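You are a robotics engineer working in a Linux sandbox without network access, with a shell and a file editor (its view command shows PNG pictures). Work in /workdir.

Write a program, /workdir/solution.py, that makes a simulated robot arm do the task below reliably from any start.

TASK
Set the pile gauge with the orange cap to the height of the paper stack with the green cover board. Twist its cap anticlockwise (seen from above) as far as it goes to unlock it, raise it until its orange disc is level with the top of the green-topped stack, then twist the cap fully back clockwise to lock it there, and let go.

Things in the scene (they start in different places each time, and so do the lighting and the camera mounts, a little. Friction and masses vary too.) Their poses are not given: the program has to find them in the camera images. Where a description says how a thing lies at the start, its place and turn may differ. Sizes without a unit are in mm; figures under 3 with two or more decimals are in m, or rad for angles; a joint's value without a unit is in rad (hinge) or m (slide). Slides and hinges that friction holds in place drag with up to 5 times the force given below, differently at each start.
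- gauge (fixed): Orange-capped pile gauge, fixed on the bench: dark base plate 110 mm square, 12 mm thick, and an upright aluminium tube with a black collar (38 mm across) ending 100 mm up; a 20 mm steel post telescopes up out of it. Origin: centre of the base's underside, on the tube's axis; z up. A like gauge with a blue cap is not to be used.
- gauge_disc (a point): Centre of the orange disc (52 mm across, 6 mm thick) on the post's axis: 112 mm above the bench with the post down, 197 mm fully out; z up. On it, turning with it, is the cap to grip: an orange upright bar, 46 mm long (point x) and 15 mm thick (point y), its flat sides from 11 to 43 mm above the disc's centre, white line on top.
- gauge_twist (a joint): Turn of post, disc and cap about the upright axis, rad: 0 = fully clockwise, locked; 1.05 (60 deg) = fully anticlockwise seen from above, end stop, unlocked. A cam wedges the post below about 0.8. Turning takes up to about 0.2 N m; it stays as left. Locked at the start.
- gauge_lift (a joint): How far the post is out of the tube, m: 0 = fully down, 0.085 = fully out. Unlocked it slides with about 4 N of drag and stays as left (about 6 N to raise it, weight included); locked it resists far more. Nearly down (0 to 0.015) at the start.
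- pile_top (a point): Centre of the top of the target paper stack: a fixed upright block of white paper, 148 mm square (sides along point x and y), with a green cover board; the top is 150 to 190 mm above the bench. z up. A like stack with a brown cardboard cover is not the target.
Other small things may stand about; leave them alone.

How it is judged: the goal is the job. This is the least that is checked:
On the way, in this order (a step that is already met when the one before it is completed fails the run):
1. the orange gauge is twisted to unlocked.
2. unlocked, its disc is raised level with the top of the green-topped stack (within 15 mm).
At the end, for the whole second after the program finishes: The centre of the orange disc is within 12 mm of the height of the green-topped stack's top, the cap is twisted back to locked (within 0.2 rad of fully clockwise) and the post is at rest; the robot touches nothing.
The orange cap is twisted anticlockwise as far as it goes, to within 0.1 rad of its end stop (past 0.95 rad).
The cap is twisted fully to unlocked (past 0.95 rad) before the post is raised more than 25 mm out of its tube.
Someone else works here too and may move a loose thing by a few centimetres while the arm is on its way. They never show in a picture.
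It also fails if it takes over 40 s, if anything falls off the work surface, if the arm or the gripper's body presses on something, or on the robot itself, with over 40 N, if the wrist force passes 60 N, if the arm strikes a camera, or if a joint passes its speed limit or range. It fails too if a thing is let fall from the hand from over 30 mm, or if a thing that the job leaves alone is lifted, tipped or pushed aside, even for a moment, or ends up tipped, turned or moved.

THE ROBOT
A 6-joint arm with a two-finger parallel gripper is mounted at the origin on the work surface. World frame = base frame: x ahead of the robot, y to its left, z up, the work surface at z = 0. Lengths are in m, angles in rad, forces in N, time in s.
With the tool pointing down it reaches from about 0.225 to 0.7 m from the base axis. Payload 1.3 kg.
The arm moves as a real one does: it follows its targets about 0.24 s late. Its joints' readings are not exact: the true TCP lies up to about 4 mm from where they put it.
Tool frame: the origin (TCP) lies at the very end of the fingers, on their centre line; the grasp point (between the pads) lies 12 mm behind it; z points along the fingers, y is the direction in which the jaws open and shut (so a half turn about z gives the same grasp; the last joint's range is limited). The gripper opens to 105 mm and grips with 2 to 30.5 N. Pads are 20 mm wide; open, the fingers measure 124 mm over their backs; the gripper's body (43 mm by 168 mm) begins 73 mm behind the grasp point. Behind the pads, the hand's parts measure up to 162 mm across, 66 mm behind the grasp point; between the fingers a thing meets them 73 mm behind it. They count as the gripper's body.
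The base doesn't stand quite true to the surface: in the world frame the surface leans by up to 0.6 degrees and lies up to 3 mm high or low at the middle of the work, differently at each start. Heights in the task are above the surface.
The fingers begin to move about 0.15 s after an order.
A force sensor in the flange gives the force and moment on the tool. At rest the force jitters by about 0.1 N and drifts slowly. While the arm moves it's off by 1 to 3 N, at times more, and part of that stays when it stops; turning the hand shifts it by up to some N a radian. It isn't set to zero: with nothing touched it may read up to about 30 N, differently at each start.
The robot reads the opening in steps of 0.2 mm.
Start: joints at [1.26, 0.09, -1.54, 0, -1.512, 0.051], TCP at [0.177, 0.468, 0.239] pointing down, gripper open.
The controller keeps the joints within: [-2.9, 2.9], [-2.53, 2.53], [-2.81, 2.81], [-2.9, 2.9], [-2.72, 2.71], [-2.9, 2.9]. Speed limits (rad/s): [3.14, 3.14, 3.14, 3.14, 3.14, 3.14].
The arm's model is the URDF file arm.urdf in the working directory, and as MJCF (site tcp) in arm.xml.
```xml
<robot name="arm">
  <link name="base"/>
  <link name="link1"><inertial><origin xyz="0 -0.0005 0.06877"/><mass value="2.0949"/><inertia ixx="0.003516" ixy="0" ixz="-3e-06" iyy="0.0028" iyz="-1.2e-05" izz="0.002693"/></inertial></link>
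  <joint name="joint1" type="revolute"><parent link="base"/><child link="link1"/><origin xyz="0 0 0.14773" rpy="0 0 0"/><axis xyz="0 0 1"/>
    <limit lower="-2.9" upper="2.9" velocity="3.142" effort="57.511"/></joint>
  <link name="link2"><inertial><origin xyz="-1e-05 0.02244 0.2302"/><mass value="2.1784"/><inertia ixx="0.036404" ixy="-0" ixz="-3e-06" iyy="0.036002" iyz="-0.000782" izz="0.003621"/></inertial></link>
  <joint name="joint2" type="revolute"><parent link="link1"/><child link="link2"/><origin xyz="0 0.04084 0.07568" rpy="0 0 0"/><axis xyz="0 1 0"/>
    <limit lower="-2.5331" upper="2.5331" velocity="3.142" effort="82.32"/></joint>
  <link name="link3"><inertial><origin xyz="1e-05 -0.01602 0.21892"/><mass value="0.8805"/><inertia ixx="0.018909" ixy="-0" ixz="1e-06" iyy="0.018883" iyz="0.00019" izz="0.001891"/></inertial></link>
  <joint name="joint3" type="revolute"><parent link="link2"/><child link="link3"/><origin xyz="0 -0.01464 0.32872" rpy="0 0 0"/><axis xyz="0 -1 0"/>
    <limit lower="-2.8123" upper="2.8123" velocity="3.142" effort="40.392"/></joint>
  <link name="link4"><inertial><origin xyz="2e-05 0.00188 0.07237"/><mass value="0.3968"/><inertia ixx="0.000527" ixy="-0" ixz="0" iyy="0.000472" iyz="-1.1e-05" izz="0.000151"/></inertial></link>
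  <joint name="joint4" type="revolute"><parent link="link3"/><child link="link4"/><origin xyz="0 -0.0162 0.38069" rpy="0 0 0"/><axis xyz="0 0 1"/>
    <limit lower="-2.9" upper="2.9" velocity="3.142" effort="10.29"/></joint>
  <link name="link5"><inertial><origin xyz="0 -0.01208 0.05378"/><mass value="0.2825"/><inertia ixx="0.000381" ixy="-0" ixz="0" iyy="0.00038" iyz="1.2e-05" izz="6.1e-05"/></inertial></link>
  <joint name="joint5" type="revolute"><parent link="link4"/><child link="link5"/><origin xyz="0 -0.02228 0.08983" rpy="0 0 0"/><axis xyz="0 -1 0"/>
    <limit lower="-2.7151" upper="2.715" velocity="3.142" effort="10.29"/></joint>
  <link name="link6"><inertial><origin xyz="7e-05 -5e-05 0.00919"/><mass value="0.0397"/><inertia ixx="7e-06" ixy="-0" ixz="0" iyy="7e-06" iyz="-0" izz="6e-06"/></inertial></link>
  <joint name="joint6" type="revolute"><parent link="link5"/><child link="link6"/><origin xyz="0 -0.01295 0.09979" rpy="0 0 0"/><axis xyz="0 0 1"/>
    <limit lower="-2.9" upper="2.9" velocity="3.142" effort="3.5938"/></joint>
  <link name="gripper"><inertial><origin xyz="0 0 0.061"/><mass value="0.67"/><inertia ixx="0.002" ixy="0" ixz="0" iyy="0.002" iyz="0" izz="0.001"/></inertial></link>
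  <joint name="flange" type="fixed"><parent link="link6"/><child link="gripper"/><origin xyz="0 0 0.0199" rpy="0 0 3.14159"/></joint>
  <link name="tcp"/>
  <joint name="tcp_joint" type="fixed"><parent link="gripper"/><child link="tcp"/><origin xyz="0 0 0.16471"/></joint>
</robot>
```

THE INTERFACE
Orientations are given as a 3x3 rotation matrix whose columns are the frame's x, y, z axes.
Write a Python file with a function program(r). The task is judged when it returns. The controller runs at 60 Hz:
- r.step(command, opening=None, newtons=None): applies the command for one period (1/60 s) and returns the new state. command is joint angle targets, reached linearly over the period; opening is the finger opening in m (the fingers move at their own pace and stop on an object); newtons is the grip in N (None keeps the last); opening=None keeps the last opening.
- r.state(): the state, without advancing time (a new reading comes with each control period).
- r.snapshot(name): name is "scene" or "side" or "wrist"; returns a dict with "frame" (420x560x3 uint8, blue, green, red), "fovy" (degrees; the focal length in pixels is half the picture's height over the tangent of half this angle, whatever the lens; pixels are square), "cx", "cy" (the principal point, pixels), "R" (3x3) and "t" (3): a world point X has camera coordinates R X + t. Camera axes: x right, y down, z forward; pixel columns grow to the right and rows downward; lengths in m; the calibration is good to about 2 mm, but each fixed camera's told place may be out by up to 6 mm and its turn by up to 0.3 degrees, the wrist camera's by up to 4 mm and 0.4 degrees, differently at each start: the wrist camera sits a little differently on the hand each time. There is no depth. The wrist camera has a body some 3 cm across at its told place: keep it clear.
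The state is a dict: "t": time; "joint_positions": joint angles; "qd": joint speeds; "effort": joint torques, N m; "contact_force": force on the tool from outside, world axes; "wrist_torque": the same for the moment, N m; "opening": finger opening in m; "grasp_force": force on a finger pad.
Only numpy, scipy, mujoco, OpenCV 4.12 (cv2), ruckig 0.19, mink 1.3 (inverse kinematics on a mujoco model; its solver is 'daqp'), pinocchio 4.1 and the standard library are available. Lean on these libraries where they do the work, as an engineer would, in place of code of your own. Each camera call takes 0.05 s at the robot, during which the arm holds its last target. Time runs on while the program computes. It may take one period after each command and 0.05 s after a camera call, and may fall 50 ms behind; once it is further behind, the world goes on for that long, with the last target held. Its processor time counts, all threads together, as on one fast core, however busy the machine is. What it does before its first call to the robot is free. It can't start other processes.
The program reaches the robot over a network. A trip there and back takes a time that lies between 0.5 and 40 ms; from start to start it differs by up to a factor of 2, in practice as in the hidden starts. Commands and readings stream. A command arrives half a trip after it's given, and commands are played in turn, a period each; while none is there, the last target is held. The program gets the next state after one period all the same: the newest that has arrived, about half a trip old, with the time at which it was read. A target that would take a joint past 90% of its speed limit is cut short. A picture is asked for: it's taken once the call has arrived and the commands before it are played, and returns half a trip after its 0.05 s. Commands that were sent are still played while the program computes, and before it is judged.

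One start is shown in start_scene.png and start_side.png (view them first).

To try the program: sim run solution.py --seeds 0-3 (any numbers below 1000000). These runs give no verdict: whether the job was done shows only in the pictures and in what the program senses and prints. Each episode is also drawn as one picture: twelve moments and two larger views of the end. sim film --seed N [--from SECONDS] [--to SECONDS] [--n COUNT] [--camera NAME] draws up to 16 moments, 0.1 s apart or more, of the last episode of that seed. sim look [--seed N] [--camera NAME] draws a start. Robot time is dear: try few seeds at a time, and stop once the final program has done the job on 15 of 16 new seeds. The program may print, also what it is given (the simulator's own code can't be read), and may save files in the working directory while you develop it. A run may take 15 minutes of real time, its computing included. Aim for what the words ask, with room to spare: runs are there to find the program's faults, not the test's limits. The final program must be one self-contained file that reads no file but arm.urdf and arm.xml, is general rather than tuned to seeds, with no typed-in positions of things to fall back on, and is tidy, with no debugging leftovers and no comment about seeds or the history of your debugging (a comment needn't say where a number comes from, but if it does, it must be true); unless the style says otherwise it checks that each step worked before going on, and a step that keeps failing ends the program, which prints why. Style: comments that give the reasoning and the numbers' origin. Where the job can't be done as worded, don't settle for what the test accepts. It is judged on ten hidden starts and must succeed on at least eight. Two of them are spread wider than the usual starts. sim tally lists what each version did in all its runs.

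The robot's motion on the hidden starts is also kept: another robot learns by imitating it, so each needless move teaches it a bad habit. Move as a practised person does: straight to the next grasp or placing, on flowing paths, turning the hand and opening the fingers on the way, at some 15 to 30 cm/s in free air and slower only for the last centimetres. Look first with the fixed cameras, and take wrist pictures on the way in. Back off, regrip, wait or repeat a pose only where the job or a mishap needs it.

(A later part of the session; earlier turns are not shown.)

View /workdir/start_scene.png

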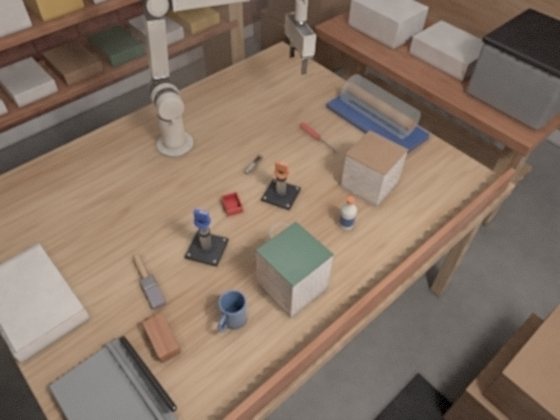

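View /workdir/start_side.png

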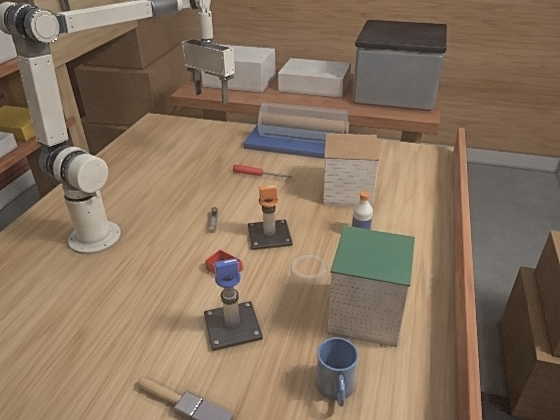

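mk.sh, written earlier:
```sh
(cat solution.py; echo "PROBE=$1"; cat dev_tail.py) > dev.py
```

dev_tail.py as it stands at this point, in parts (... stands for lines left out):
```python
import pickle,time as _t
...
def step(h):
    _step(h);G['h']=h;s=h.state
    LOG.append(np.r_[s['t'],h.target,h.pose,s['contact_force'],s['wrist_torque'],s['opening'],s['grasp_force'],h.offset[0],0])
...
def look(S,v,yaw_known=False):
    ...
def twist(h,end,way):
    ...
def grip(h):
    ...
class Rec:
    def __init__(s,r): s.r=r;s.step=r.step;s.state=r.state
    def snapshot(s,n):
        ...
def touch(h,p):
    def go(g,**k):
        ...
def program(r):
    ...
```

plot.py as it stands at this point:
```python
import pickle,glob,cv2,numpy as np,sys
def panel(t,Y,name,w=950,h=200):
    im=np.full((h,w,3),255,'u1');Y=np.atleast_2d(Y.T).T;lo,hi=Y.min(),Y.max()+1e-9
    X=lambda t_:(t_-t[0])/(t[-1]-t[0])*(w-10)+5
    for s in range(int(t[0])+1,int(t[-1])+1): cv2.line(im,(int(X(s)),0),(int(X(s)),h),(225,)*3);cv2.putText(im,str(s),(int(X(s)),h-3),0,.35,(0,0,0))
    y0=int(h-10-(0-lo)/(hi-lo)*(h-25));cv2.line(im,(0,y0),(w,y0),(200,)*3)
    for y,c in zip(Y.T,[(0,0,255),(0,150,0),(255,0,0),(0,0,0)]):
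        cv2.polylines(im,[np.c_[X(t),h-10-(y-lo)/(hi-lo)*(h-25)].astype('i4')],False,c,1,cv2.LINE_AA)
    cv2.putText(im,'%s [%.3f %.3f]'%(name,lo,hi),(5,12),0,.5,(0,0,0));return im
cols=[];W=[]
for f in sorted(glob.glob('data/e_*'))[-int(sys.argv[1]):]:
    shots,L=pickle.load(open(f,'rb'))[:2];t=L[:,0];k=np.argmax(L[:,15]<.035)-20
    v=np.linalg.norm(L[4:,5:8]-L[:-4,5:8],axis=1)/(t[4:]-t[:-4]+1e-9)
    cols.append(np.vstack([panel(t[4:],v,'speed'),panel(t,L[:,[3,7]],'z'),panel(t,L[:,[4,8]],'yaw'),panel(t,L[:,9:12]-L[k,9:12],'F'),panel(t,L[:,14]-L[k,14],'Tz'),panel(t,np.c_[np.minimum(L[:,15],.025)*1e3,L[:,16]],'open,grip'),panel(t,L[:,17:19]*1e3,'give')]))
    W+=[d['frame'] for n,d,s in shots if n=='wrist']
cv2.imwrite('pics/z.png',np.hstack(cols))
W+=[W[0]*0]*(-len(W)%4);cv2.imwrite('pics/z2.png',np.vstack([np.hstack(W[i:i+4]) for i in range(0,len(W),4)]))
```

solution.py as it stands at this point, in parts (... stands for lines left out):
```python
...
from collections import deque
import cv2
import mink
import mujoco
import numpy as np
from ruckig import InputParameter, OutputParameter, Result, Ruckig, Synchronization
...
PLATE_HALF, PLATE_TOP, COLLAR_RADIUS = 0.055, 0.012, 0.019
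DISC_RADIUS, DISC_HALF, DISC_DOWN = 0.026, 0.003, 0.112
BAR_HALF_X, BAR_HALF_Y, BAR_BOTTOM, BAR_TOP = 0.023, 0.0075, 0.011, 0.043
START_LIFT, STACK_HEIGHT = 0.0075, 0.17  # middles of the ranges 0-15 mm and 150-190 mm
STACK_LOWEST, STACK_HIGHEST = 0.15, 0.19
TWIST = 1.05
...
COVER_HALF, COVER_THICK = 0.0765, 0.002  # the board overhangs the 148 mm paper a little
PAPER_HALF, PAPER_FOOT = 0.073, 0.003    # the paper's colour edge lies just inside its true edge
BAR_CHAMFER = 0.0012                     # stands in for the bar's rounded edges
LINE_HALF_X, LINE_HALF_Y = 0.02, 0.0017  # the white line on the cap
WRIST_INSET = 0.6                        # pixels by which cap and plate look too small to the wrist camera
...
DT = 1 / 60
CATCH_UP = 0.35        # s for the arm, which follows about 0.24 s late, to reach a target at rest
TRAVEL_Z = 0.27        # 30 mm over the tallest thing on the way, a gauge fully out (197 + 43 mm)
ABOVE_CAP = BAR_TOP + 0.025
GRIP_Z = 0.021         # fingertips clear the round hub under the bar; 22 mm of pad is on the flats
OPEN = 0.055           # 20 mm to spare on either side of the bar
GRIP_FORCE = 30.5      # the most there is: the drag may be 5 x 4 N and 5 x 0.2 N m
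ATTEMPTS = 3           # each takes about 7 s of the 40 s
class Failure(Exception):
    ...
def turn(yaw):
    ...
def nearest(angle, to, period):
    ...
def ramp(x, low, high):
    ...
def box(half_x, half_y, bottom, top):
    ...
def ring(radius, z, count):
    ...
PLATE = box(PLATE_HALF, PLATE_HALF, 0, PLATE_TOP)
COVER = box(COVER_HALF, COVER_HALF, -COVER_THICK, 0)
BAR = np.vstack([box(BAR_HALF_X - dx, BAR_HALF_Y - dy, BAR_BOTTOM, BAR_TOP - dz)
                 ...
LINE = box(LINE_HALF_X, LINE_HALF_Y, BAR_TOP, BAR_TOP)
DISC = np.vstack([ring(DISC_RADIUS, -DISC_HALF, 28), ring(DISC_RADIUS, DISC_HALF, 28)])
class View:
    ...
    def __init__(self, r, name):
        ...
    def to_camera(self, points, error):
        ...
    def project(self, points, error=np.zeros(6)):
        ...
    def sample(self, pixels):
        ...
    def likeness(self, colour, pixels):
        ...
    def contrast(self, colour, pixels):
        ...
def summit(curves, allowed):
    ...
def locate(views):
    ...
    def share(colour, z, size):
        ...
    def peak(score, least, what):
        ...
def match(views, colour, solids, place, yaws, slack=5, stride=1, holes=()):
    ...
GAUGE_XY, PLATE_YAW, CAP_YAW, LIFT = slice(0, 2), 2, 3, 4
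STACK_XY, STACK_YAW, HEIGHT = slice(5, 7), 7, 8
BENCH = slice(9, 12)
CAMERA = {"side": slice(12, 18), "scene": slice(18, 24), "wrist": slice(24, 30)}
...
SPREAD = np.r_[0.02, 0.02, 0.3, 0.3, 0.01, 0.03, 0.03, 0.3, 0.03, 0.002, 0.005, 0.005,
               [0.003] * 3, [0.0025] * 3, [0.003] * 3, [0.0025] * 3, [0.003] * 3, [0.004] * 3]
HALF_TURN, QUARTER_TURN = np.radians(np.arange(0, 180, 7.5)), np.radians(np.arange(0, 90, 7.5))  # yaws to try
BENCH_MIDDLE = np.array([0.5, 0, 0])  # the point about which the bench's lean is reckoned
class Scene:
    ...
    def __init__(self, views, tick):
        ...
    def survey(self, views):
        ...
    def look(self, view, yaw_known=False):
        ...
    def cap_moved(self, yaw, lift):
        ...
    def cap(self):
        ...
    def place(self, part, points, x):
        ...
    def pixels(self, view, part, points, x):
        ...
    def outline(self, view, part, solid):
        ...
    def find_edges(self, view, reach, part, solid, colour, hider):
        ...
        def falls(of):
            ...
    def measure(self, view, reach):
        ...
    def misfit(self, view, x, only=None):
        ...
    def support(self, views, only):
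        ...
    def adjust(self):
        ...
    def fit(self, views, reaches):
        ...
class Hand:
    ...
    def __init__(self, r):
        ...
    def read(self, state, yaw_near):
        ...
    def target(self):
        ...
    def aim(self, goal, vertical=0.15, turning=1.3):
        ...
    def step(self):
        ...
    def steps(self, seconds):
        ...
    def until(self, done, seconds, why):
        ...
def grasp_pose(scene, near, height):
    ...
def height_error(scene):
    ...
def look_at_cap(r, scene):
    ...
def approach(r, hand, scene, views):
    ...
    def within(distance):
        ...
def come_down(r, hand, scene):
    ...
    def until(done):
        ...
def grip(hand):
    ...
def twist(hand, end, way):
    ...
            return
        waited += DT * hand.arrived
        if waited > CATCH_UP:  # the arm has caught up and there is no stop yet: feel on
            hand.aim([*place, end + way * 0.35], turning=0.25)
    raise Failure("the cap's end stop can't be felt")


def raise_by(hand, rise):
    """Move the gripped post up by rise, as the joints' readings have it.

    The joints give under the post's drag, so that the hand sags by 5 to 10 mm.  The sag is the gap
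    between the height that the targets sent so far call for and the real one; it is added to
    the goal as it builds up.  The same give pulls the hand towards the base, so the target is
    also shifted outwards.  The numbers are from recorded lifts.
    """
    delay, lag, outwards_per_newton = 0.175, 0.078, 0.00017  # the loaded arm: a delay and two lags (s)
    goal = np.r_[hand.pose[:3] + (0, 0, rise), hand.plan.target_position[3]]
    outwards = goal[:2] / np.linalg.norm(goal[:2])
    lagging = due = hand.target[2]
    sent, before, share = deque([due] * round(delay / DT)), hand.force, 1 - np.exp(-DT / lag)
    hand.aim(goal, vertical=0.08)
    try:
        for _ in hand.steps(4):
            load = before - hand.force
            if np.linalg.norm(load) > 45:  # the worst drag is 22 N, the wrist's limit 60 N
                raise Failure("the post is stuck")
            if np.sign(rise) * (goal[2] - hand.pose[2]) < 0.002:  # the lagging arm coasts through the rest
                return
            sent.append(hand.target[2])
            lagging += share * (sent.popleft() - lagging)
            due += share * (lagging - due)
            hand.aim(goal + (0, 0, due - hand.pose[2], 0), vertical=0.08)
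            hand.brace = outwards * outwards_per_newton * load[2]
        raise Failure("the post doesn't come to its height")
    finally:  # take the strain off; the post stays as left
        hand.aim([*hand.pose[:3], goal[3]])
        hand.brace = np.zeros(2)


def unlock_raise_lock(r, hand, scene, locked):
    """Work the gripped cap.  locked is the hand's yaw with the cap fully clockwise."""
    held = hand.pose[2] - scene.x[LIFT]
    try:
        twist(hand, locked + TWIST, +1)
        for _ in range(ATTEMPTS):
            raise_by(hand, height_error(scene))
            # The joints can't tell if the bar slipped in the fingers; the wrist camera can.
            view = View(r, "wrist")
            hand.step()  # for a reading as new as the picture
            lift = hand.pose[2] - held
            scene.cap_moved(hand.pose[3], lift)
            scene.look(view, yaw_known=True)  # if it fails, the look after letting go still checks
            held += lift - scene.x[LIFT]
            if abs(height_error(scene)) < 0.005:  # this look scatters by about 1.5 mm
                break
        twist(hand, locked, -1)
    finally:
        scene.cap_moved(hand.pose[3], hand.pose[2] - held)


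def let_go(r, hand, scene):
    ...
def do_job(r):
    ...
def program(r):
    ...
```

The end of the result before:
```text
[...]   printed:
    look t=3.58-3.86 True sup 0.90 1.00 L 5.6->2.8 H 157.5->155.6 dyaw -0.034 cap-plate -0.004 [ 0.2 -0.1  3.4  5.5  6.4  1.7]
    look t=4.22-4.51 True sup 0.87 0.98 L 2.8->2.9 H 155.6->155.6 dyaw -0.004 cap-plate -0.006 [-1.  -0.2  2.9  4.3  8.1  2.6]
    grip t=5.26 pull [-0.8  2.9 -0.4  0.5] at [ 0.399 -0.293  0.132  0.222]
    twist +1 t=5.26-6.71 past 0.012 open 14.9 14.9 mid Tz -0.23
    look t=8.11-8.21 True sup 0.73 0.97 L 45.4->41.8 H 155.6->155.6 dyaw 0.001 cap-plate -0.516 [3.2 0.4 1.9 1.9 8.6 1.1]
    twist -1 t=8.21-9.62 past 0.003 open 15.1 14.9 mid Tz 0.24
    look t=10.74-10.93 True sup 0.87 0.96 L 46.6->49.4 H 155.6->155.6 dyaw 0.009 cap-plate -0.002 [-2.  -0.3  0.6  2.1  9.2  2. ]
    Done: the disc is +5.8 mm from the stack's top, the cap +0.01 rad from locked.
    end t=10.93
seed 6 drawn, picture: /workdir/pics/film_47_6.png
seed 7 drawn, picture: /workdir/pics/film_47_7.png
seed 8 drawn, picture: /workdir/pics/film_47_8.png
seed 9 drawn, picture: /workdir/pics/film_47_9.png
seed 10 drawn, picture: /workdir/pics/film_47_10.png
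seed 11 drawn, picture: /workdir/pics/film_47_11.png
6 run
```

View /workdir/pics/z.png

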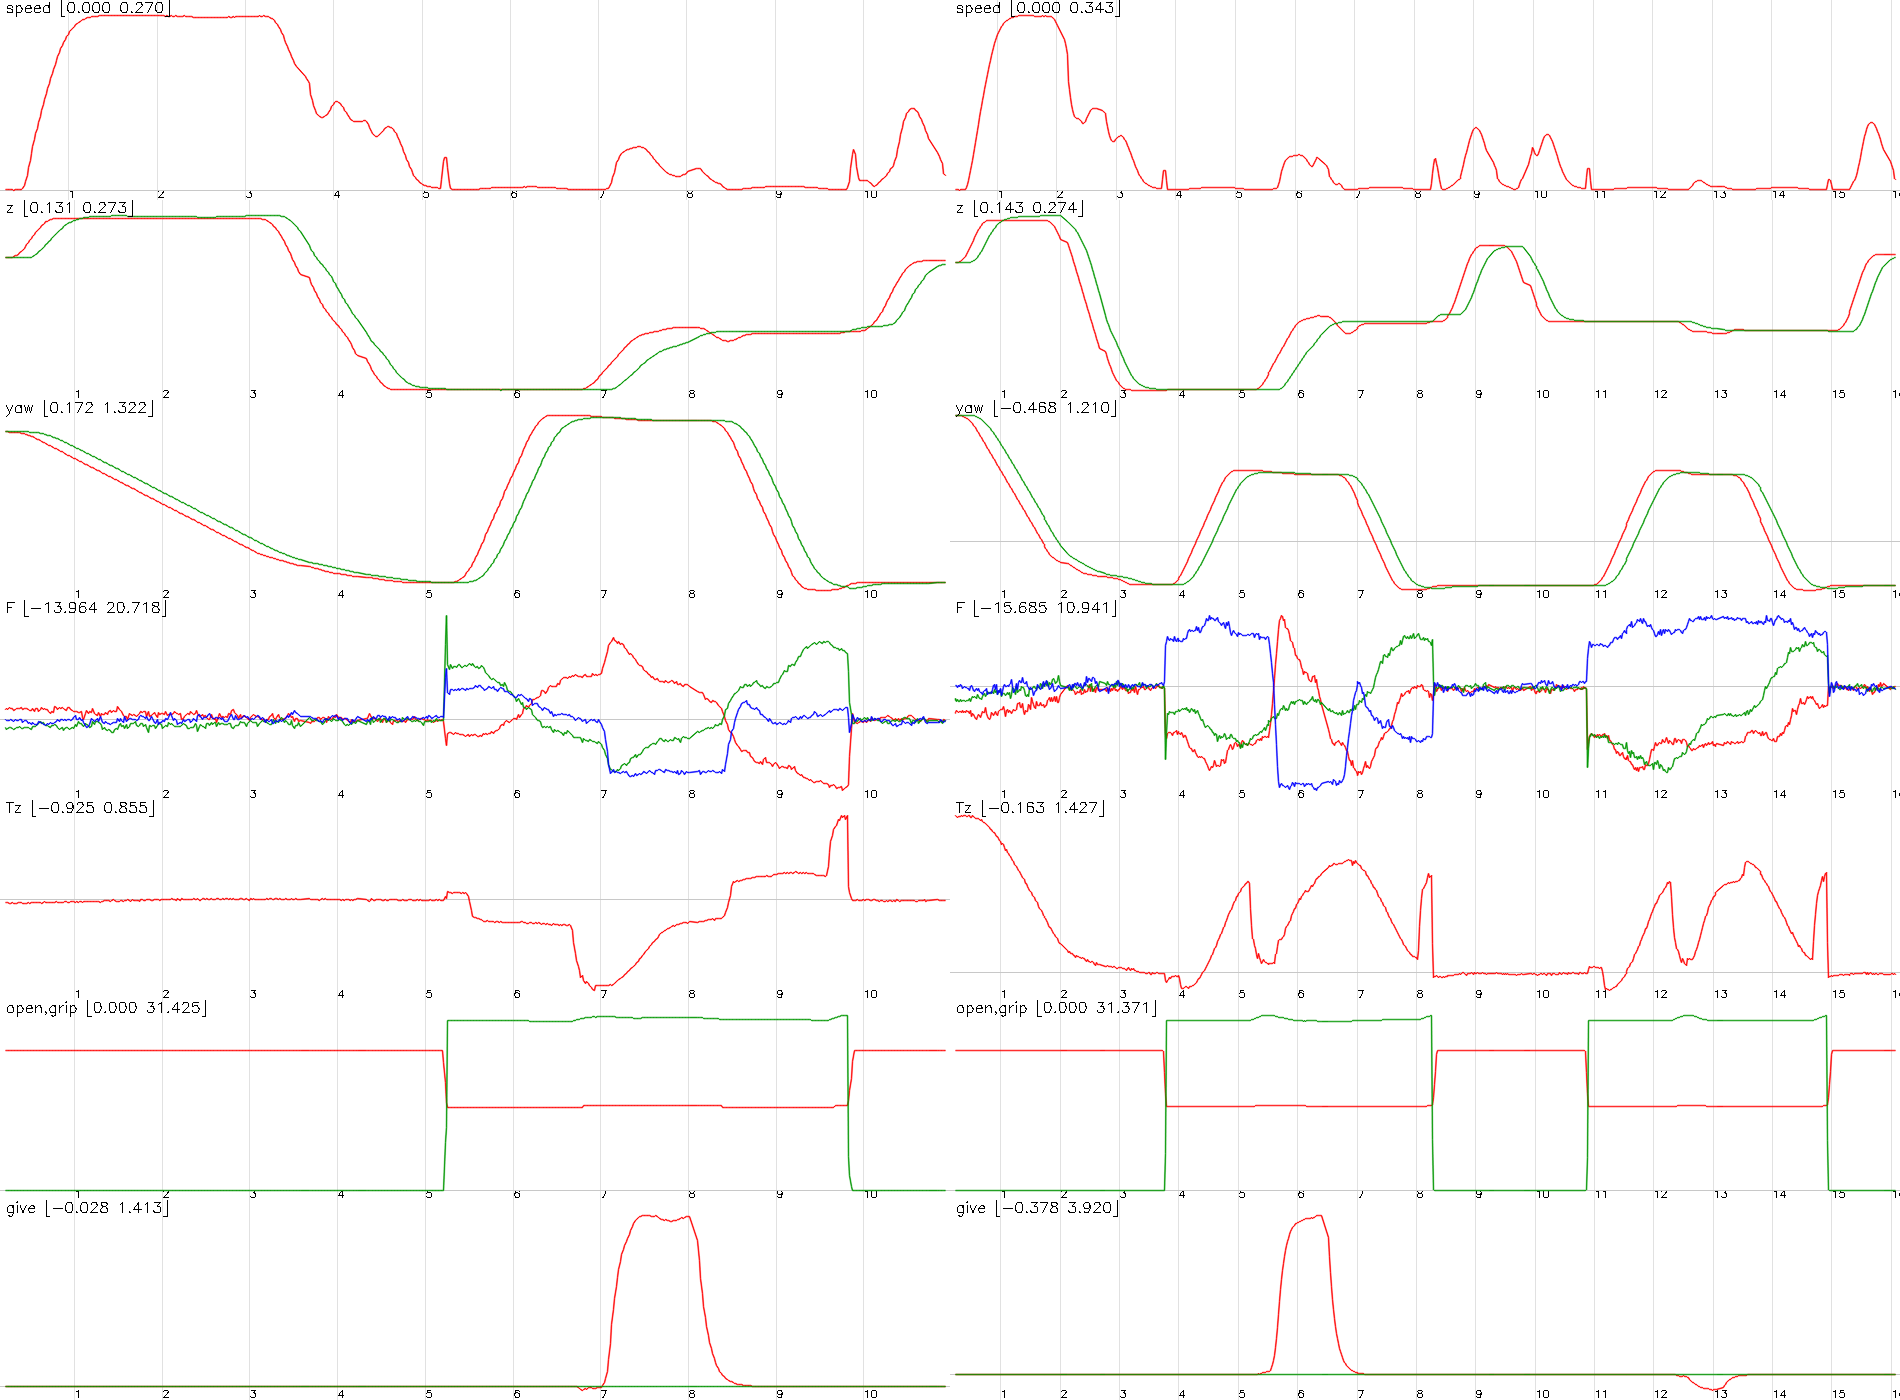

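```bash
cd /workdir; sed -i "s/h.offset\[0\],0\])/h.offset[0],0,h.commanded.q,s['joint_positions'],s['effort']])/" dev_tail.py; sh mk.sh 0; sim run dev.py --seeds 10-11 | grep -E "Done|Attempt"; cat > t12.py <<'E'
import pickle,glob,numpy as np,sys
np.set_printoptions(precision=1,suppress=True,linewidth=200)
for f in sorted(glob.glob('data/e_*'))[-2:]:
    shots,L=pickle.load(open(f,'rb'));g=(L[:,16]>15).argmax();k=g+np.argmax(L[g:,3]>L[g,3]+.003)-8
    u=L[k,5:7]/np.linalg.norm(L[k,5:7]);print('t cmdz z Fz Fr | qc 2 3 5| q | effort')
    for j in [g-30,g-5,g+5,g+30,g+60]+list(range(k,k+130,5)):
        print(np.array([L[j,0]*10,(L[j,3]-L[k,7])*1e3,(L[j,7]-L[k,7])*1e3,L[j,11]-L[g-9,11],(L[j,9:11]-L[g-9,9:11])@u]),(L[j,[20,21,23]]-L[g-5,[26,27,29]])*1e3,(L[j,[26,27,29]]-L[g-5,[26,27,29]])*1e3,L[j,[32,33,35]]-L[g-5,[32,33,35]])
E
python t12.py
```

```text
    Attempt failed: the disc is +7.8 mm from the stack's top, the cap -0.00 rad from locked.
    Done: the disc is +1.1 mm from the stack's top, the cap -0.00 rad from locked.
    Done: the disc is +5.6 mm from the stack's top, the cap +0.00 rad from locked.
t cmdz z Fz Fr | qc 2 3 5| q | effort
[32.8 -0.1  6.1  0.1 -0.5] [ 0.5 -0.4  0.5] [ -6.6   5.  -13. ] [-0.5  0.4 -0. ]
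[37.  -0.1  0.3  0.5 -0.4] [ 0.5 -0.4  0.5] [0. 0. 0.] [0. 0. 0.]
[38.7  0.1  0.1  7.  -7.7] [ 0.1 -0.4  0.1] [-0.1 -0.9 -3.7] [0.3 0.4 1.4]
[ 42.8   0.1   0.1   8.4 -10.5] [-1.2 -1.8  0.2] [-0.1 -0.9 -4.3] [-1.  -0.   1.5]
[ 47.8   0.1   0.    8.7 -12.5] [-2.7 -3.6  0.5] [-0.2 -1.2 -5. ] [-2.8 -0.7  1.9]
[52.5  0.1  0.   8.  -9.7] [-3.4 -4.3  0.5] [-0.1 -1.3 -3.5] [-4.1 -1.4  1.5]
[53.3  1.2 -0.   8.  -8.9] [-4.1 -2.9 -1.7] [-0.1 -1.3 -3.4] [-4.2 -1.4  1.4]
[54.2  5.1 -0.   7.4 -8.5] [-7.   2.5 -9.9] [-0.1 -1.3 -3.3] [-4.5 -1.2  1.3]
[55.  11.4 -0.   7.4 -8.4] [-11.4  11.2 -22.9] [-0.1 -1.3 -3.3] [-5.9 -0.   0.5]
[55.8 18.   0.   1.9 -3.2] [-15.4  21.1 -36.9] [-0.3 -1.4 -3.5] [-8.1  2.6 -1.2]
[ 56.7  24.7   0.2 -12.2   6.3] [-16.8  33.9 -51.1] [-0.1 -0.8 -4.9] [-13.6   5.4  -3.9]
[ 57.5  31.4   2.  -15.1  10.1] [-16.6  48.6 -65.6] [ -0.    3.3 -10.9] [-16.9   5.8  -5.1]
[ 58.3  38.    6.6 -15.2   8.2] [-18.   61.3 -79.8] [ -0.8  12.5 -23.9] [-16.4   6.   -4.7]
[ 59.2  44.5  12.  -14.7   6.3] [-20.2  72.8 -93.4] [ -2.   22.9 -38.5] [-16.4   6.8  -4.1]
[ 60.   49.4  17.6 -14.9   3.9] [ -22.2   81.2 -103.7] [ -3.4  33.7 -53.4] [-16.6   7.4  -3.7]
[ 60.8  52.   23.3 -14.9   2.3] [ -23.1   85.6 -109.1] [ -4.9  44.3 -67.8] [-16.6   7.9  -3.3]
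[ 61.7  53.1  28.6 -15.    1.6] [ -23.5   87.7 -111.6] [ -6.7  53.6 -80.4] [-16.4   8.1  -3. ]
[ 62.5  54.2  32.7 -15.2   1.3] [ -23.9   89.4 -113.8] [ -8.1  60.9 -90.2] [-17.    8.7  -2.9]
[ 63.3  55.2  37.3 -15.5  -0.4] [ -24.1   91.3 -115.8] [-10.8  67.9 -99.5] [-17.3   9.3  -2.4]
[ 65.2  54.7  46.9 -14.6  -7. ] [ -25.6   88.7 -114.7] [ -18.9   79.3 -114.4] [-16.6  11.5  -0.3]
[ 66.   52.   49.  -14.2  -9.1] [ -29.9   78.  -108.3] [ -21.    81.5 -117.3] [-16.9  12.3   0.4]
[ 66.8  47.5  50.  -15.   -8.8] [-30.4  67.7 -98.5] [ -22.7   81.8 -117.7] [-17.3  10.6   0.6]
[ 67.7  43.3  51.  -14.1  -9.4] [-29.7  59.7 -89.8] [ -24.8   81.6 -117.6] [-16.9   7.6   1.7]
[ 68.5  41.8  51.   -8.  -11.1] [-29.5  56.6 -86.5] [ -27.4   78.6 -114. ] [-14.    6.1   2.3]
[ 69.3  43.5  50.9  -2.3 -12.7] [-30.5  59.  -89.9] [ -30.4   75.1 -109.8] [-11.    4.5   3.1]
[ 70.2  46.6  50.9   0.6 -13.8] [-32.2  63.9 -96.5] [ -32.9   72.3 -106.6] [-9.5  3.9  3.5]
[ 71.   48.9  50.9  -1.1 -13.3] [ -33.3   67.6 -101.3] [ -34.3   70.8 -105. ] [-10.    4.1   3.4]
[ 71.8  49.3  50.9  -3.2 -12.1] [ -33.5   68.2 -102.1] [ -34.7   70.4 -104.9] [-11.3   5.1   2.6]
[ 72.7  49.3  50.9  -4.5 -11.1] [ -33.5   68.2 -102.1] [ -34.9   70.3 -105.1] [-12.2   6.2   1.8]
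[73.5 49.3 51.  -4.9 -8.9] [ -33.5   68.2 -102.1] [ -34.9   70.4 -105.5] [-12.7   6.8   1.2]
[74.3 49.3 51.  -6.4 -7.5] [ -33.4   68.2 -102.1] [ -35.    70.5 -105.7] [-12.9   7.1   0.8]
t cmdz z Fz Fr | qc 2 3 5| q | effort
[48.6  0.5  8.1  0.1  0.4] [ 0.6 -0.6  0.7] [ -5.9   9.1 -16.5] [-0.8  0.4 -0. ]
[52.8  0.6  1.1  0.   0.6] [ 0.4 -0.7  0.6] [0. 0. 0.] [0. 0. 0.]
[54.4  0.3  0.1  5.4 -8.2] [ 0.5 -1.1  1.1] [-0.1 -2.  -5.4] [0.2 0.8 2.1]
[58.6  0.2  0.   6.3 -6.3] [-1.8 -3.9  1.6] [-0.1 -2.2 -4. ] [-0.8  0.1  1.9]
[63.6  0.2  0.   2.7  3.4] [-5.7 -8.2  2. ] [-0.1 -2.3  3.1] [-5.3 -2.  -0.5]
[68.6  0.3  0.  -0.2  9.4] [-6.1 -8.4  1.8] [-0.  -2.4  7.5] [-7.4 -3.  -1.9]
[69.4  1.8 -0.  -0.4 10. ] [-6.3 -5.3 -1.5] [-0.  -2.4  7.6] [-7.4 -3.  -1.9]
[70.2  6.4 -0.  -0.3  9.8] [ -9.    1.9 -11.3] [-0.  -2.4  7.6] [-7.5 -2.3 -2.2]
[71.1 12.8 -0.  -0.8 10.5] [-13.2  11.5 -25.2] [ 0.  -2.4  7.5] [-8.8 -0.3 -3.3]
[71.9 19.5  0.1 -9.7 16.8] [-16.3  22.8 -39.5] [ 0.3 -1.9  6.6] [-11.7   2.   -5.1]
[ 72.8  26.1   2.  -11.   19. ] [-17.5  36.  -54. ] [0.1 2.2 0.3] [-14.1   2.2  -5.8]
[ 73.6  32.8   6.5 -11.5  17.2] [-19.6  48.3 -68.3] [ -1.6  10.2 -12. ] [-13.4   2.6  -5.3]
[ 74.4  39.1  11.7 -11.1  15.1] [-21.8  59.5 -81.8] [ -3.6  19.5 -26. ] [-13.5   3.3  -4.9]
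[ 75.2  43.4  17.2 -11.3  13.4] [-23.2  67.6 -91.2] [ -5.7  29.3 -40.6] [-13.5   4.1  -4.4]
[ 76.1  45.5  22.6 -11.4  11. ] [-23.5  71.7 -95.6] [ -7.7  38.9 -54.8] [-13.4   4.6  -4. ]
[ 76.9  46.7  27.3 -10.5   9.4] [-23.9  73.8 -98.2] [ -9.5  47.3 -66.9] [-13.3   5.1  -3.6]
[ 77.8  48.   30.8 -10.3   9.1] [ -24.6   75.9 -100.9] [-10.6  53.6 -75.9] [-13.3   5.4  -3.4]
[ 78.6  49.4  33.2 -11.1   8.6] [ -25.3   78.2 -103.9] [-11.5  58.1 -82.2] [-13.5   5.7  -3.3]
[ 79.4  50.4  35.2 -10.9   7.7] [ -25.8   79.8 -106.1] [-12.2  61.5 -87. ] [-13.5   5.9  -3.2]
[ 80.2  50.6  37.3 -11.2   8.4] [ -25.8   80.2 -106.5] [-13.4  64.8 -91.8] [-14.3   6.3  -3.3]
[ 81.9  50.   43.4 -10.9   5.1] [ -26.9   77.7 -105.1] [ -19.1   71.8 -102.1] [-13.5   7.   -2.3]
[ 82.8  47.8  45.4 -10.6   4.3] [ -28.1   71.8 -100.4] [ -21.7   73.5 -104.7] [-13.7   7.5  -1.9]
[ 83.6  43.9  46.6 -10.8   3.1] [-26.9  64.5 -91.9] [ -23.9   73.7 -105.3] [-13.7   7.3  -1.5]
[ 84.4  40.4  47.4 -10.6   1.4] [-25.3  58.6 -84.4] [ -25.5   73.6 -105.3] [-13.5   5.2  -0.2]
[85.2 39.4 47.4 -5.1 -4.1] [-25.   56.8 -82.3] [ -26.7   72.4 -103.5] [-11.4   3.8   1.4]
[86.1 41.3 47.3  0.6 -7.3] [-26.4  59.6 -86.4] [ -28.6   70.3 -101. ] [-8.5  2.7  2.4]
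[86.9 44.  47.3  3.  -9.1] [-28.1  63.6 -92.1] [-30.1  68.6 -99.4] [-7.5  2.4  3. ]
[87.8 45.4 47.3  2.  -9.4] [-28.9  65.6 -95. ] [-31.   67.7 -99.1] [-8.1  3.   2.9]
[ 88.6  45.4  47.3   1.  -10.3] [-29.   65.6 -95.1] [-31.5  67.1 -99.5] [-8.7  4.   2.3]
[ 89.4  45.4  47.4  -1.  -10.4] [-29.1  65.6 -95.1] [ -31.7   66.9 -100.7] [-9.6  4.6  2. ]
[ 90.2  45.4  47.4  -1.7 -10.6] [-29.1  65.5 -95.1] [ -31.7   66.9 -101.9] [-9.8  5.   2. ]
```

```bash
cd /workdir; cat > t13.py <<'E'
import pickle,glob,numpy as np,cv2
from scipy.signal import lfilter
exec(open('plot.py').read().split('cols=')[0])
cols=[]
for f in sorted(glob.glob('data/e_*'))[-2:]:
    shots,L=pickle.load(open(f,'rb'));g=(L[:,16]>15).argmax();T=np.arange(L[g,0]-1.5,L[g,0]+4.4,1/60)
    I=lambda c,d=0:np.interp(T-d,L[:,0],L[:,c]);P=[]
    for j,K in ((1,800),(2,300),(4,200)):
        y=I(19+j,.105);y0=y[0];y=y-y0
        for _ in range(2): a=np.exp(-1/60/.078);y=lfilter([1-a],[1,-a],y)
        e=y+y0-I(25+j);ef=I(31+j)-L[g-5,31+j];m=T>T[0]+1
        P+=[panel(T[m],np.c_[e,(I(19+j)-I(25+j)).clip(-.03,.03)][m]*1e3,'j%d err filt, raw'%(j+1)),panel(T[m],np.c_[ef,ef-K*e][m],'effort, effort-Ke')]
    cols.append(np.vstack(P))
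cv2.imwrite('pics/z.png',np.hstack(cols))
E
python t13.py
```

View /workdir/pics/z.png

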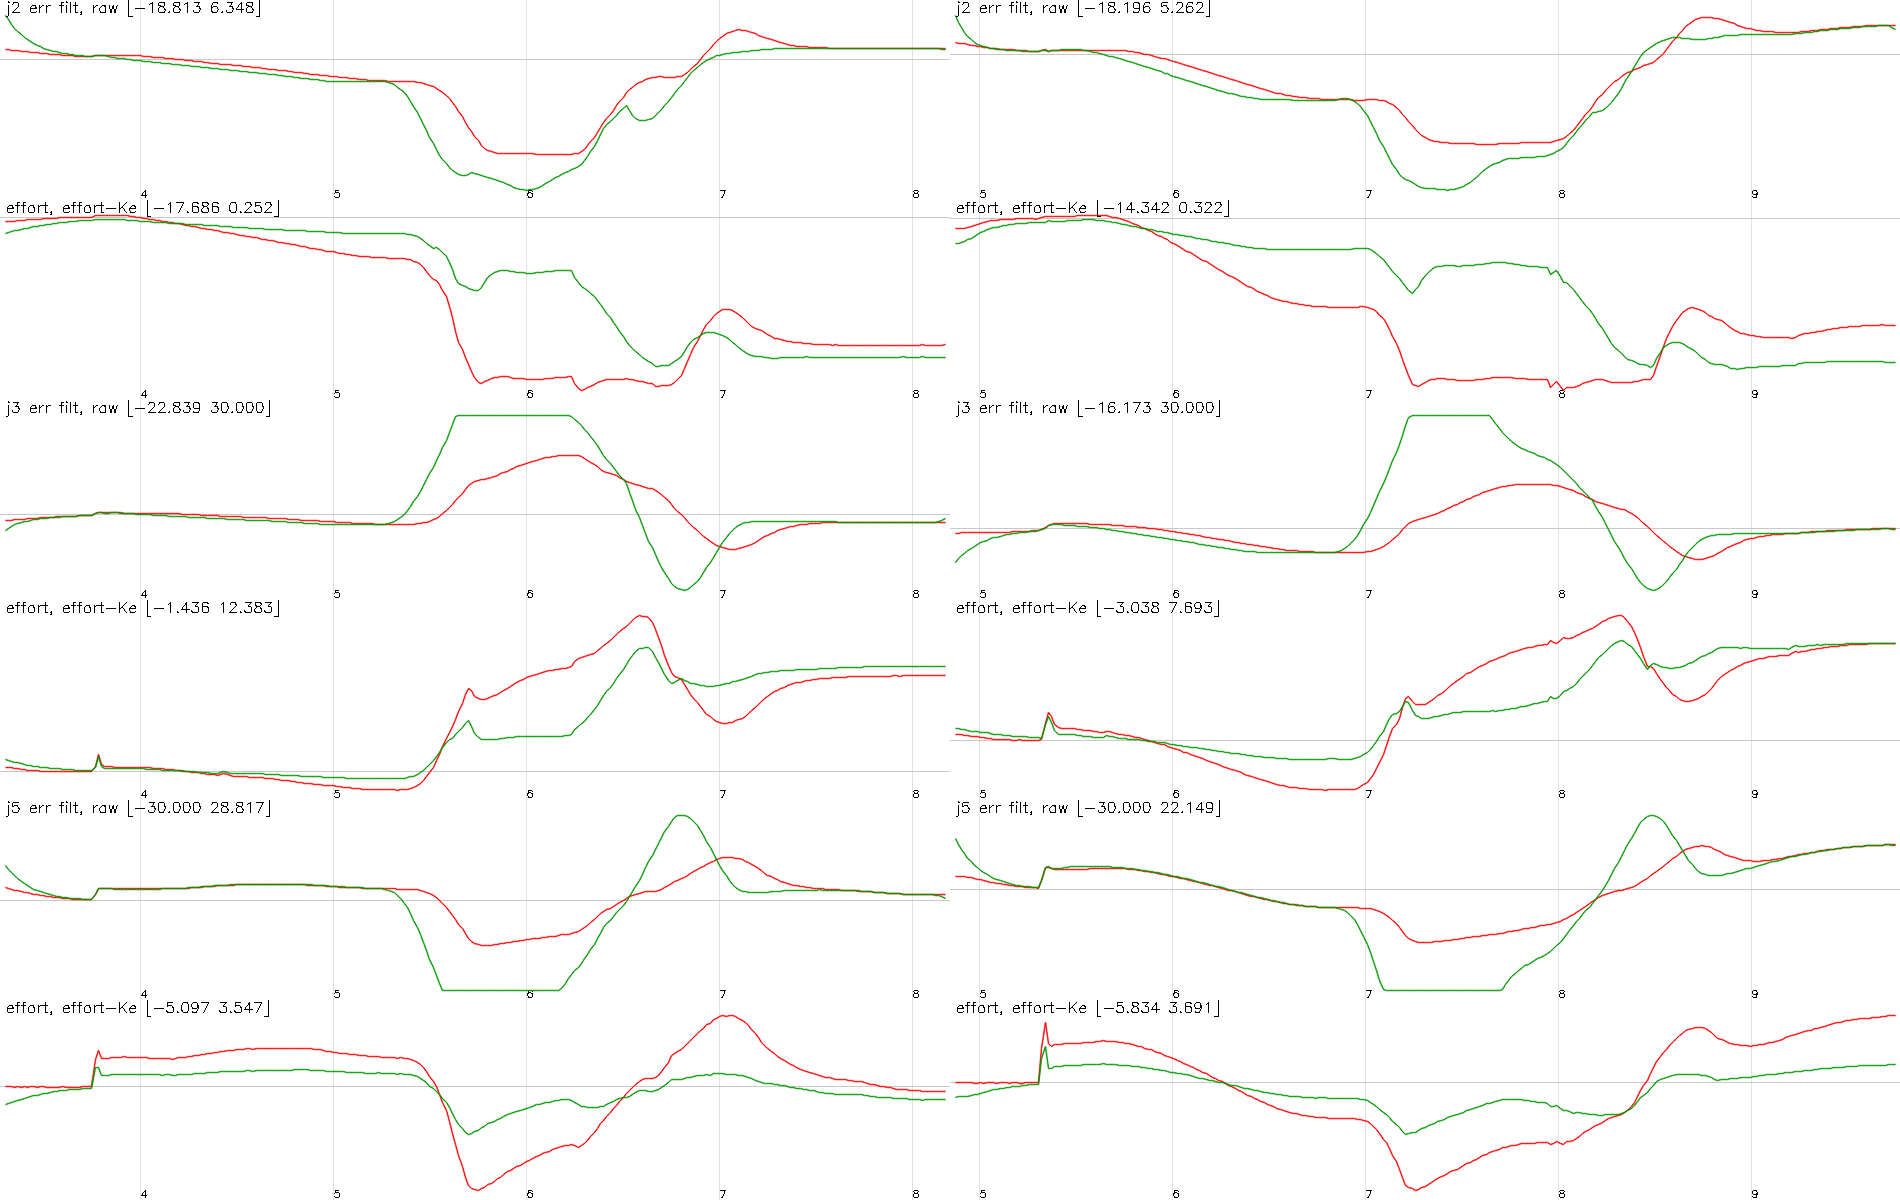

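```bash
cd /workdir; python - <<'E'
s=open('solution.py').read()
i=s.index('def raise_by');j=s.index('def unlock_raise_lock')
s=s[:i]+'''def raise_by(hand, rise):
    """Move the gripped post up by rise, as the joints' readings have it.

    The joints give under the post's drag, so that the hand sags by 5 to 10 mm and pulls towards
    the base.  The sag is the gap between the height that the targets sent so far call for and
    the real one.  The target runs past the goal by that much and at once turns back to it: were
    it to linger there, the servos would take up the sag and overshoot.
    """
    # From recorded lifts: the loaded arm follows with a delay and two equal lags (s), and the
    # pull is cancelled by this shift (m) per newton of drag.
    delay, lag, outwards_per_newton = 0.175, 0.078, 0.00017
    # The target needs 7 mm to brake from this speed, and the lags round some 2 mm off its peak.
    speed, braking = 0.06, 0.005
    way = np.sign(rise)
    goal = np.r_[hand.pose[:3] + (0, 0, rise), hand.plan.target_position[3]]
    outwards = goal[:2] / np.linalg.norm(goal[:2])
    lagging = due = hand.target[2]
    sent, share = deque([due] * round(delay / DT)), 1 - np.exp(-DT / lag)
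    before, turned, waited = hand.force, False, 0
    hand.aim(goal + (0, 0, way * 0.04, 0), vertical=speed)
    try:
        for _ in hand.steps(4):
            load = before - hand.force
            if np.linalg.norm(load) > 45:  # the worst drag is 22 N, the wrist's limit 60 N
                raise Failure("the post is stuck")
            hand.brace = outwards * outwards_per_newton * load[2]
            sent.append(hand.target[2])
            lagging += share * (sent.popleft() - lagging)
            due += share * (lagging - due)
            sag = due - hand.pose[2]
            if not turned and way * (goal[2] + sag - hand.target[2]) < braking:
                hand.aim(goal, vertical=speed)
                turned = True
            waited += DT * (turned and hand.arrived)
            if way * (goal[2] - hand.pose[2]) < 0.002 or waited > CATCH_UP:
                return
        raise Failure("the post doesn't come to its height")
    except Failure:
        goal[2] = hand.pose[2]
        raise
    finally:  # take the strain off; the post stays as left
        hand.aim(goal, vertical=speed)
        hand.brace = np.zeros(2)


'''+s[j:]
open('solution.py','w').write(s)
E
sh mk.sh 0; sim run dev.py --seeds 9-14 | grep -vE "twist|grip|drawn"; python plot.py 2
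```

View /workdir/pics/z.png

```text
seed 9: ran (12.29 s, 0.11 s of it while the program computed)
  peaks (forces smoothed over 0.04 s; joint_speed as a share of its limit): {'wrist_N': 19.58, 'joint_speed': 0.41}
  printed:
    look t=3.40-3.68 True sup 0.80 0.96 L 7.5->7.8 H 151.3->148.5 dyaw 0.107 cap-plate 0.014 [ 5.5  0.  -2.7  9.7 -3.7 -1.7]
    look t=3.97-4.25 True sup 0.89 0.98 L 7.8->8.8 H 148.5->149.4 dyaw -0.004 cap-plate 0.010 [ 4.3 -0.2 -1.7 10.1 -0.1 -0.8]
    look t=8.13-8.23 True sup 0.79 1.00 L 32.0->33.5 H 149.4->149.4 dyaw 0.001 cap-plate -0.505 [ 6.   2.8  0.1  8.6  1.1 -1.8]
    look t=10.78-10.96 True sup 0.87 0.96 L 33.5->31.3 H 149.4->149.4 dyaw 0.016 cap-plate 0.014 [ 3.8  0.4 -2.6  9.7  1.8 -1. ]
    Done: the disc is -6.7 mm from the stack's top, the cap +0.01 rad from locked.
    end t=10.96
seed 10: ran (10.85 s, 0.05 s of it while the program computed)
  peaks (forces smoothed over 0.04 s; joint_speed as a share of its limit): {'wrist_N': 19.36, 'joint_speed': 0.42}
  printed:
    look t=2.01-2.31 True sup 0.81 0.96 L 11.0->11.5 H 166.4->164.9 dyaw 0.034 cap-plate 0.040 [ 4.3 -0.2 -0.4  1.3 -9.3 -3.4]
    look t=2.66-2.95 True sup 0.85 0.98 L 11.5->10.1 H 164.9->164.8 dyaw -0.041 cap-plate -0.000 [ 3.5 -0.8 -0.1  2.8 -8.  -3.4]
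    look t=6.65-6.75 True sup 0.74 0.98 L 55.8->56.4 H 164.8->164.8 dyaw -0.000 cap-plate -0.505 [ 6.   3.4  1.8  1.5 -8.4 -4. ]
    look t=9.32-9.51 True sup 0.86 0.98 L 57.1->56.4 H 164.8->164.8 dyaw 0.004 cap-plate -0.004 [ 2.2 -1.8 -0.7  0.6 -6.2 -2.8]
    Done: the disc is +3.7 mm from the stack's top, the cap -0.00 rad from locked.
    end t=9.51
seed 11: ran (13.17 s, 0.05 s of it while the program computed)
  peaks (forces smoothed over 0.04 s; joint_speed as a share of its limit): {'wrist_N': 19.45, 'joint_speed': 0.41}
  printed:
    look t=3.58-3.86 True sup 0.90 1.00 L 5.6->2.8 H 157.5->155.6 dyaw -0.034 cap-plate -0.004 [ 0.2 -0.1  3.4  5.5  6.4  1.7]
    look t=4.22-4.51 True sup 0.87 0.98 L 2.8->2.9 H 155.6->155.6 dyaw -0.004 cap-plate -0.006 [-1.  -0.2  2.9  4.3  8.1  2.6]
    look t=8.51-8.61 True sup 0.70 0.98 L 39.2->38.1 H 155.6->155.6 dyaw 0.001 cap-plate -0.516 [3.2 0.2 2.4 1.7 8.5 1.3]
    look t=9.04-9.14 True sup 0.73 1.00 L 43.5->43.4 H 155.6->155.6 dyaw 0.001 cap-plate -0.516 [ 3.2 -0.   2.4  0.9  8.5  0.9]
    look t=11.66-11.83 True sup 0.83 0.96 L 44.1->44.6 H 155.6->155.6 dyaw -0.004 cap-plate -0.011 [-1.9 -0.2  0.8  2.1  9.3  1.7]
    Done: the disc is +1.0 mm from the stack's top, the cap -0.00 rad from locked.
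    end t=11.83
seed 12: ran (11.59 s, 0.07 s of it while the program computed)
  peaks (forces smoothed over 0.04 s; joint_speed as a share of its limit): {'wrist_N': 18.28, 'joint_speed': 0.41}
  printed:
    look t=2.93-3.21 True sup 0.80 0.98 L 17.8->12.8 H 175.8->173.3 dyaw -0.022 cap-plate -0.013 [ 0.3  1.  -4.5 10.5 -3.5 -0.6]
    look t=3.54-3.82 True sup 0.86 0.98 L 12.8->14.3 H 173.3->173.3 dyaw 0.009 cap-plate -0.004 [ 0.2  1.  -4.2 11.5 -3.2 -0.5]
    look t=7.49-7.59 True sup 0.73 0.98 L 61.2->59.2 H 173.3->173.3 dyaw -0.002 cap-plate -0.505 [ 1.3  1.3 -4.3  8.3  3.6  2. ]
    look t=10.09-10.27 True sup 0.84 0.96 L 59.5->60.8 H 173.3->173.3 dyaw -0.000 cap-plate -0.009 [-0.3  0.7 -5.4  9.1 -2.8  0. ]
    Done: the disc is -0.4 mm from the stack's top, the cap -0.00 rad from locked.
    end t=10.27
seed 13: ran (12.61 s, 0.09 s of it while the program computed)
  peaks (forces smoothed over 0.04 s; joint_speed as a share of its limit): {'wrist_N': 12.89, 'joint_speed': 0.41}
  printed:
    look t=3.12-3.40 True sup 0.82 1.00 L 2.0->0.5 H 183.3->181.9 dyaw -0.001 cap-plate 0.007 [ 4.6 -1.6 -4.1  9.1 -7.6 -2. ]
    look t=3.70-3.98 True sup 0.87 0.91 L 0.5->1.3 H 181.9->182.0 dyaw -0.000 cap-plate 0.008 [ 3.6 -1.7 -3.4  9.5 -6.  -1.4]
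    look t=8.43-8.53 True sup 0.74 0.98 L 68.6->68.8 H 182.0->182.0 dyaw -0.000 cap-plate -0.505 [ 7.5  1.1 -2.8 13.8 -0.8 -1.2]
    look t=11.08-11.28 True sup 0.84 0.94 L 69.6->66.8 H 182.0->182.0 dyaw 0.010 cap-plate 0.006 [ 3.3 -1.3 -5.1  8.8 -5.  -1.7]
    Done: the disc is -3.2 mm from the stack's top, the cap -0.00 rad from locked.
    end t=11.28
seed 14: ran (10.5 s, 0.05 s of it while the program computed)
  peaks (forces smoothed over 0.04 s; joint_speed as a share of its limit): {'wrist_N': 12.71, 'joint_speed': 0.41}
  printed:
    look t=1.98-2.25 True sup 0.77 1.00 L 14.3->13.9 H 171.7->172.1 dyaw -0.044 cap-plate -0.002 [ 1.3  0.1 -0.6  6.8 -9.1 -2.8]
    look t=2.53-2.81 True sup 0.82 0.98 L 13.9->13.6 H 172.1->171.7 dyaw 0.022 cap-plate 0.020 [ 0.9  0.2 -0.3  6.8 -8.4 -2.6]
    look t=6.31-6.41 True sup 0.65 0.98 L 59.6->59.6 H 171.7->171.7 dyaw -0.005 cap-plate -0.487 [ 4.6  0.5  0.3  9.1 -5.1 -0.9]
    look t=9.01-9.18 True sup 0.86 0.96 L 61.0->58.8 H 171.7->171.7 dyaw 0.027 cap-plate 0.019 [ 0.7  1.3 -0.7  7.6 -9.  -1.5]
    Done: the disc is -0.8 mm from the stack's top, the cap -0.00 rad from locked.
    end t=9.18
6 run
```

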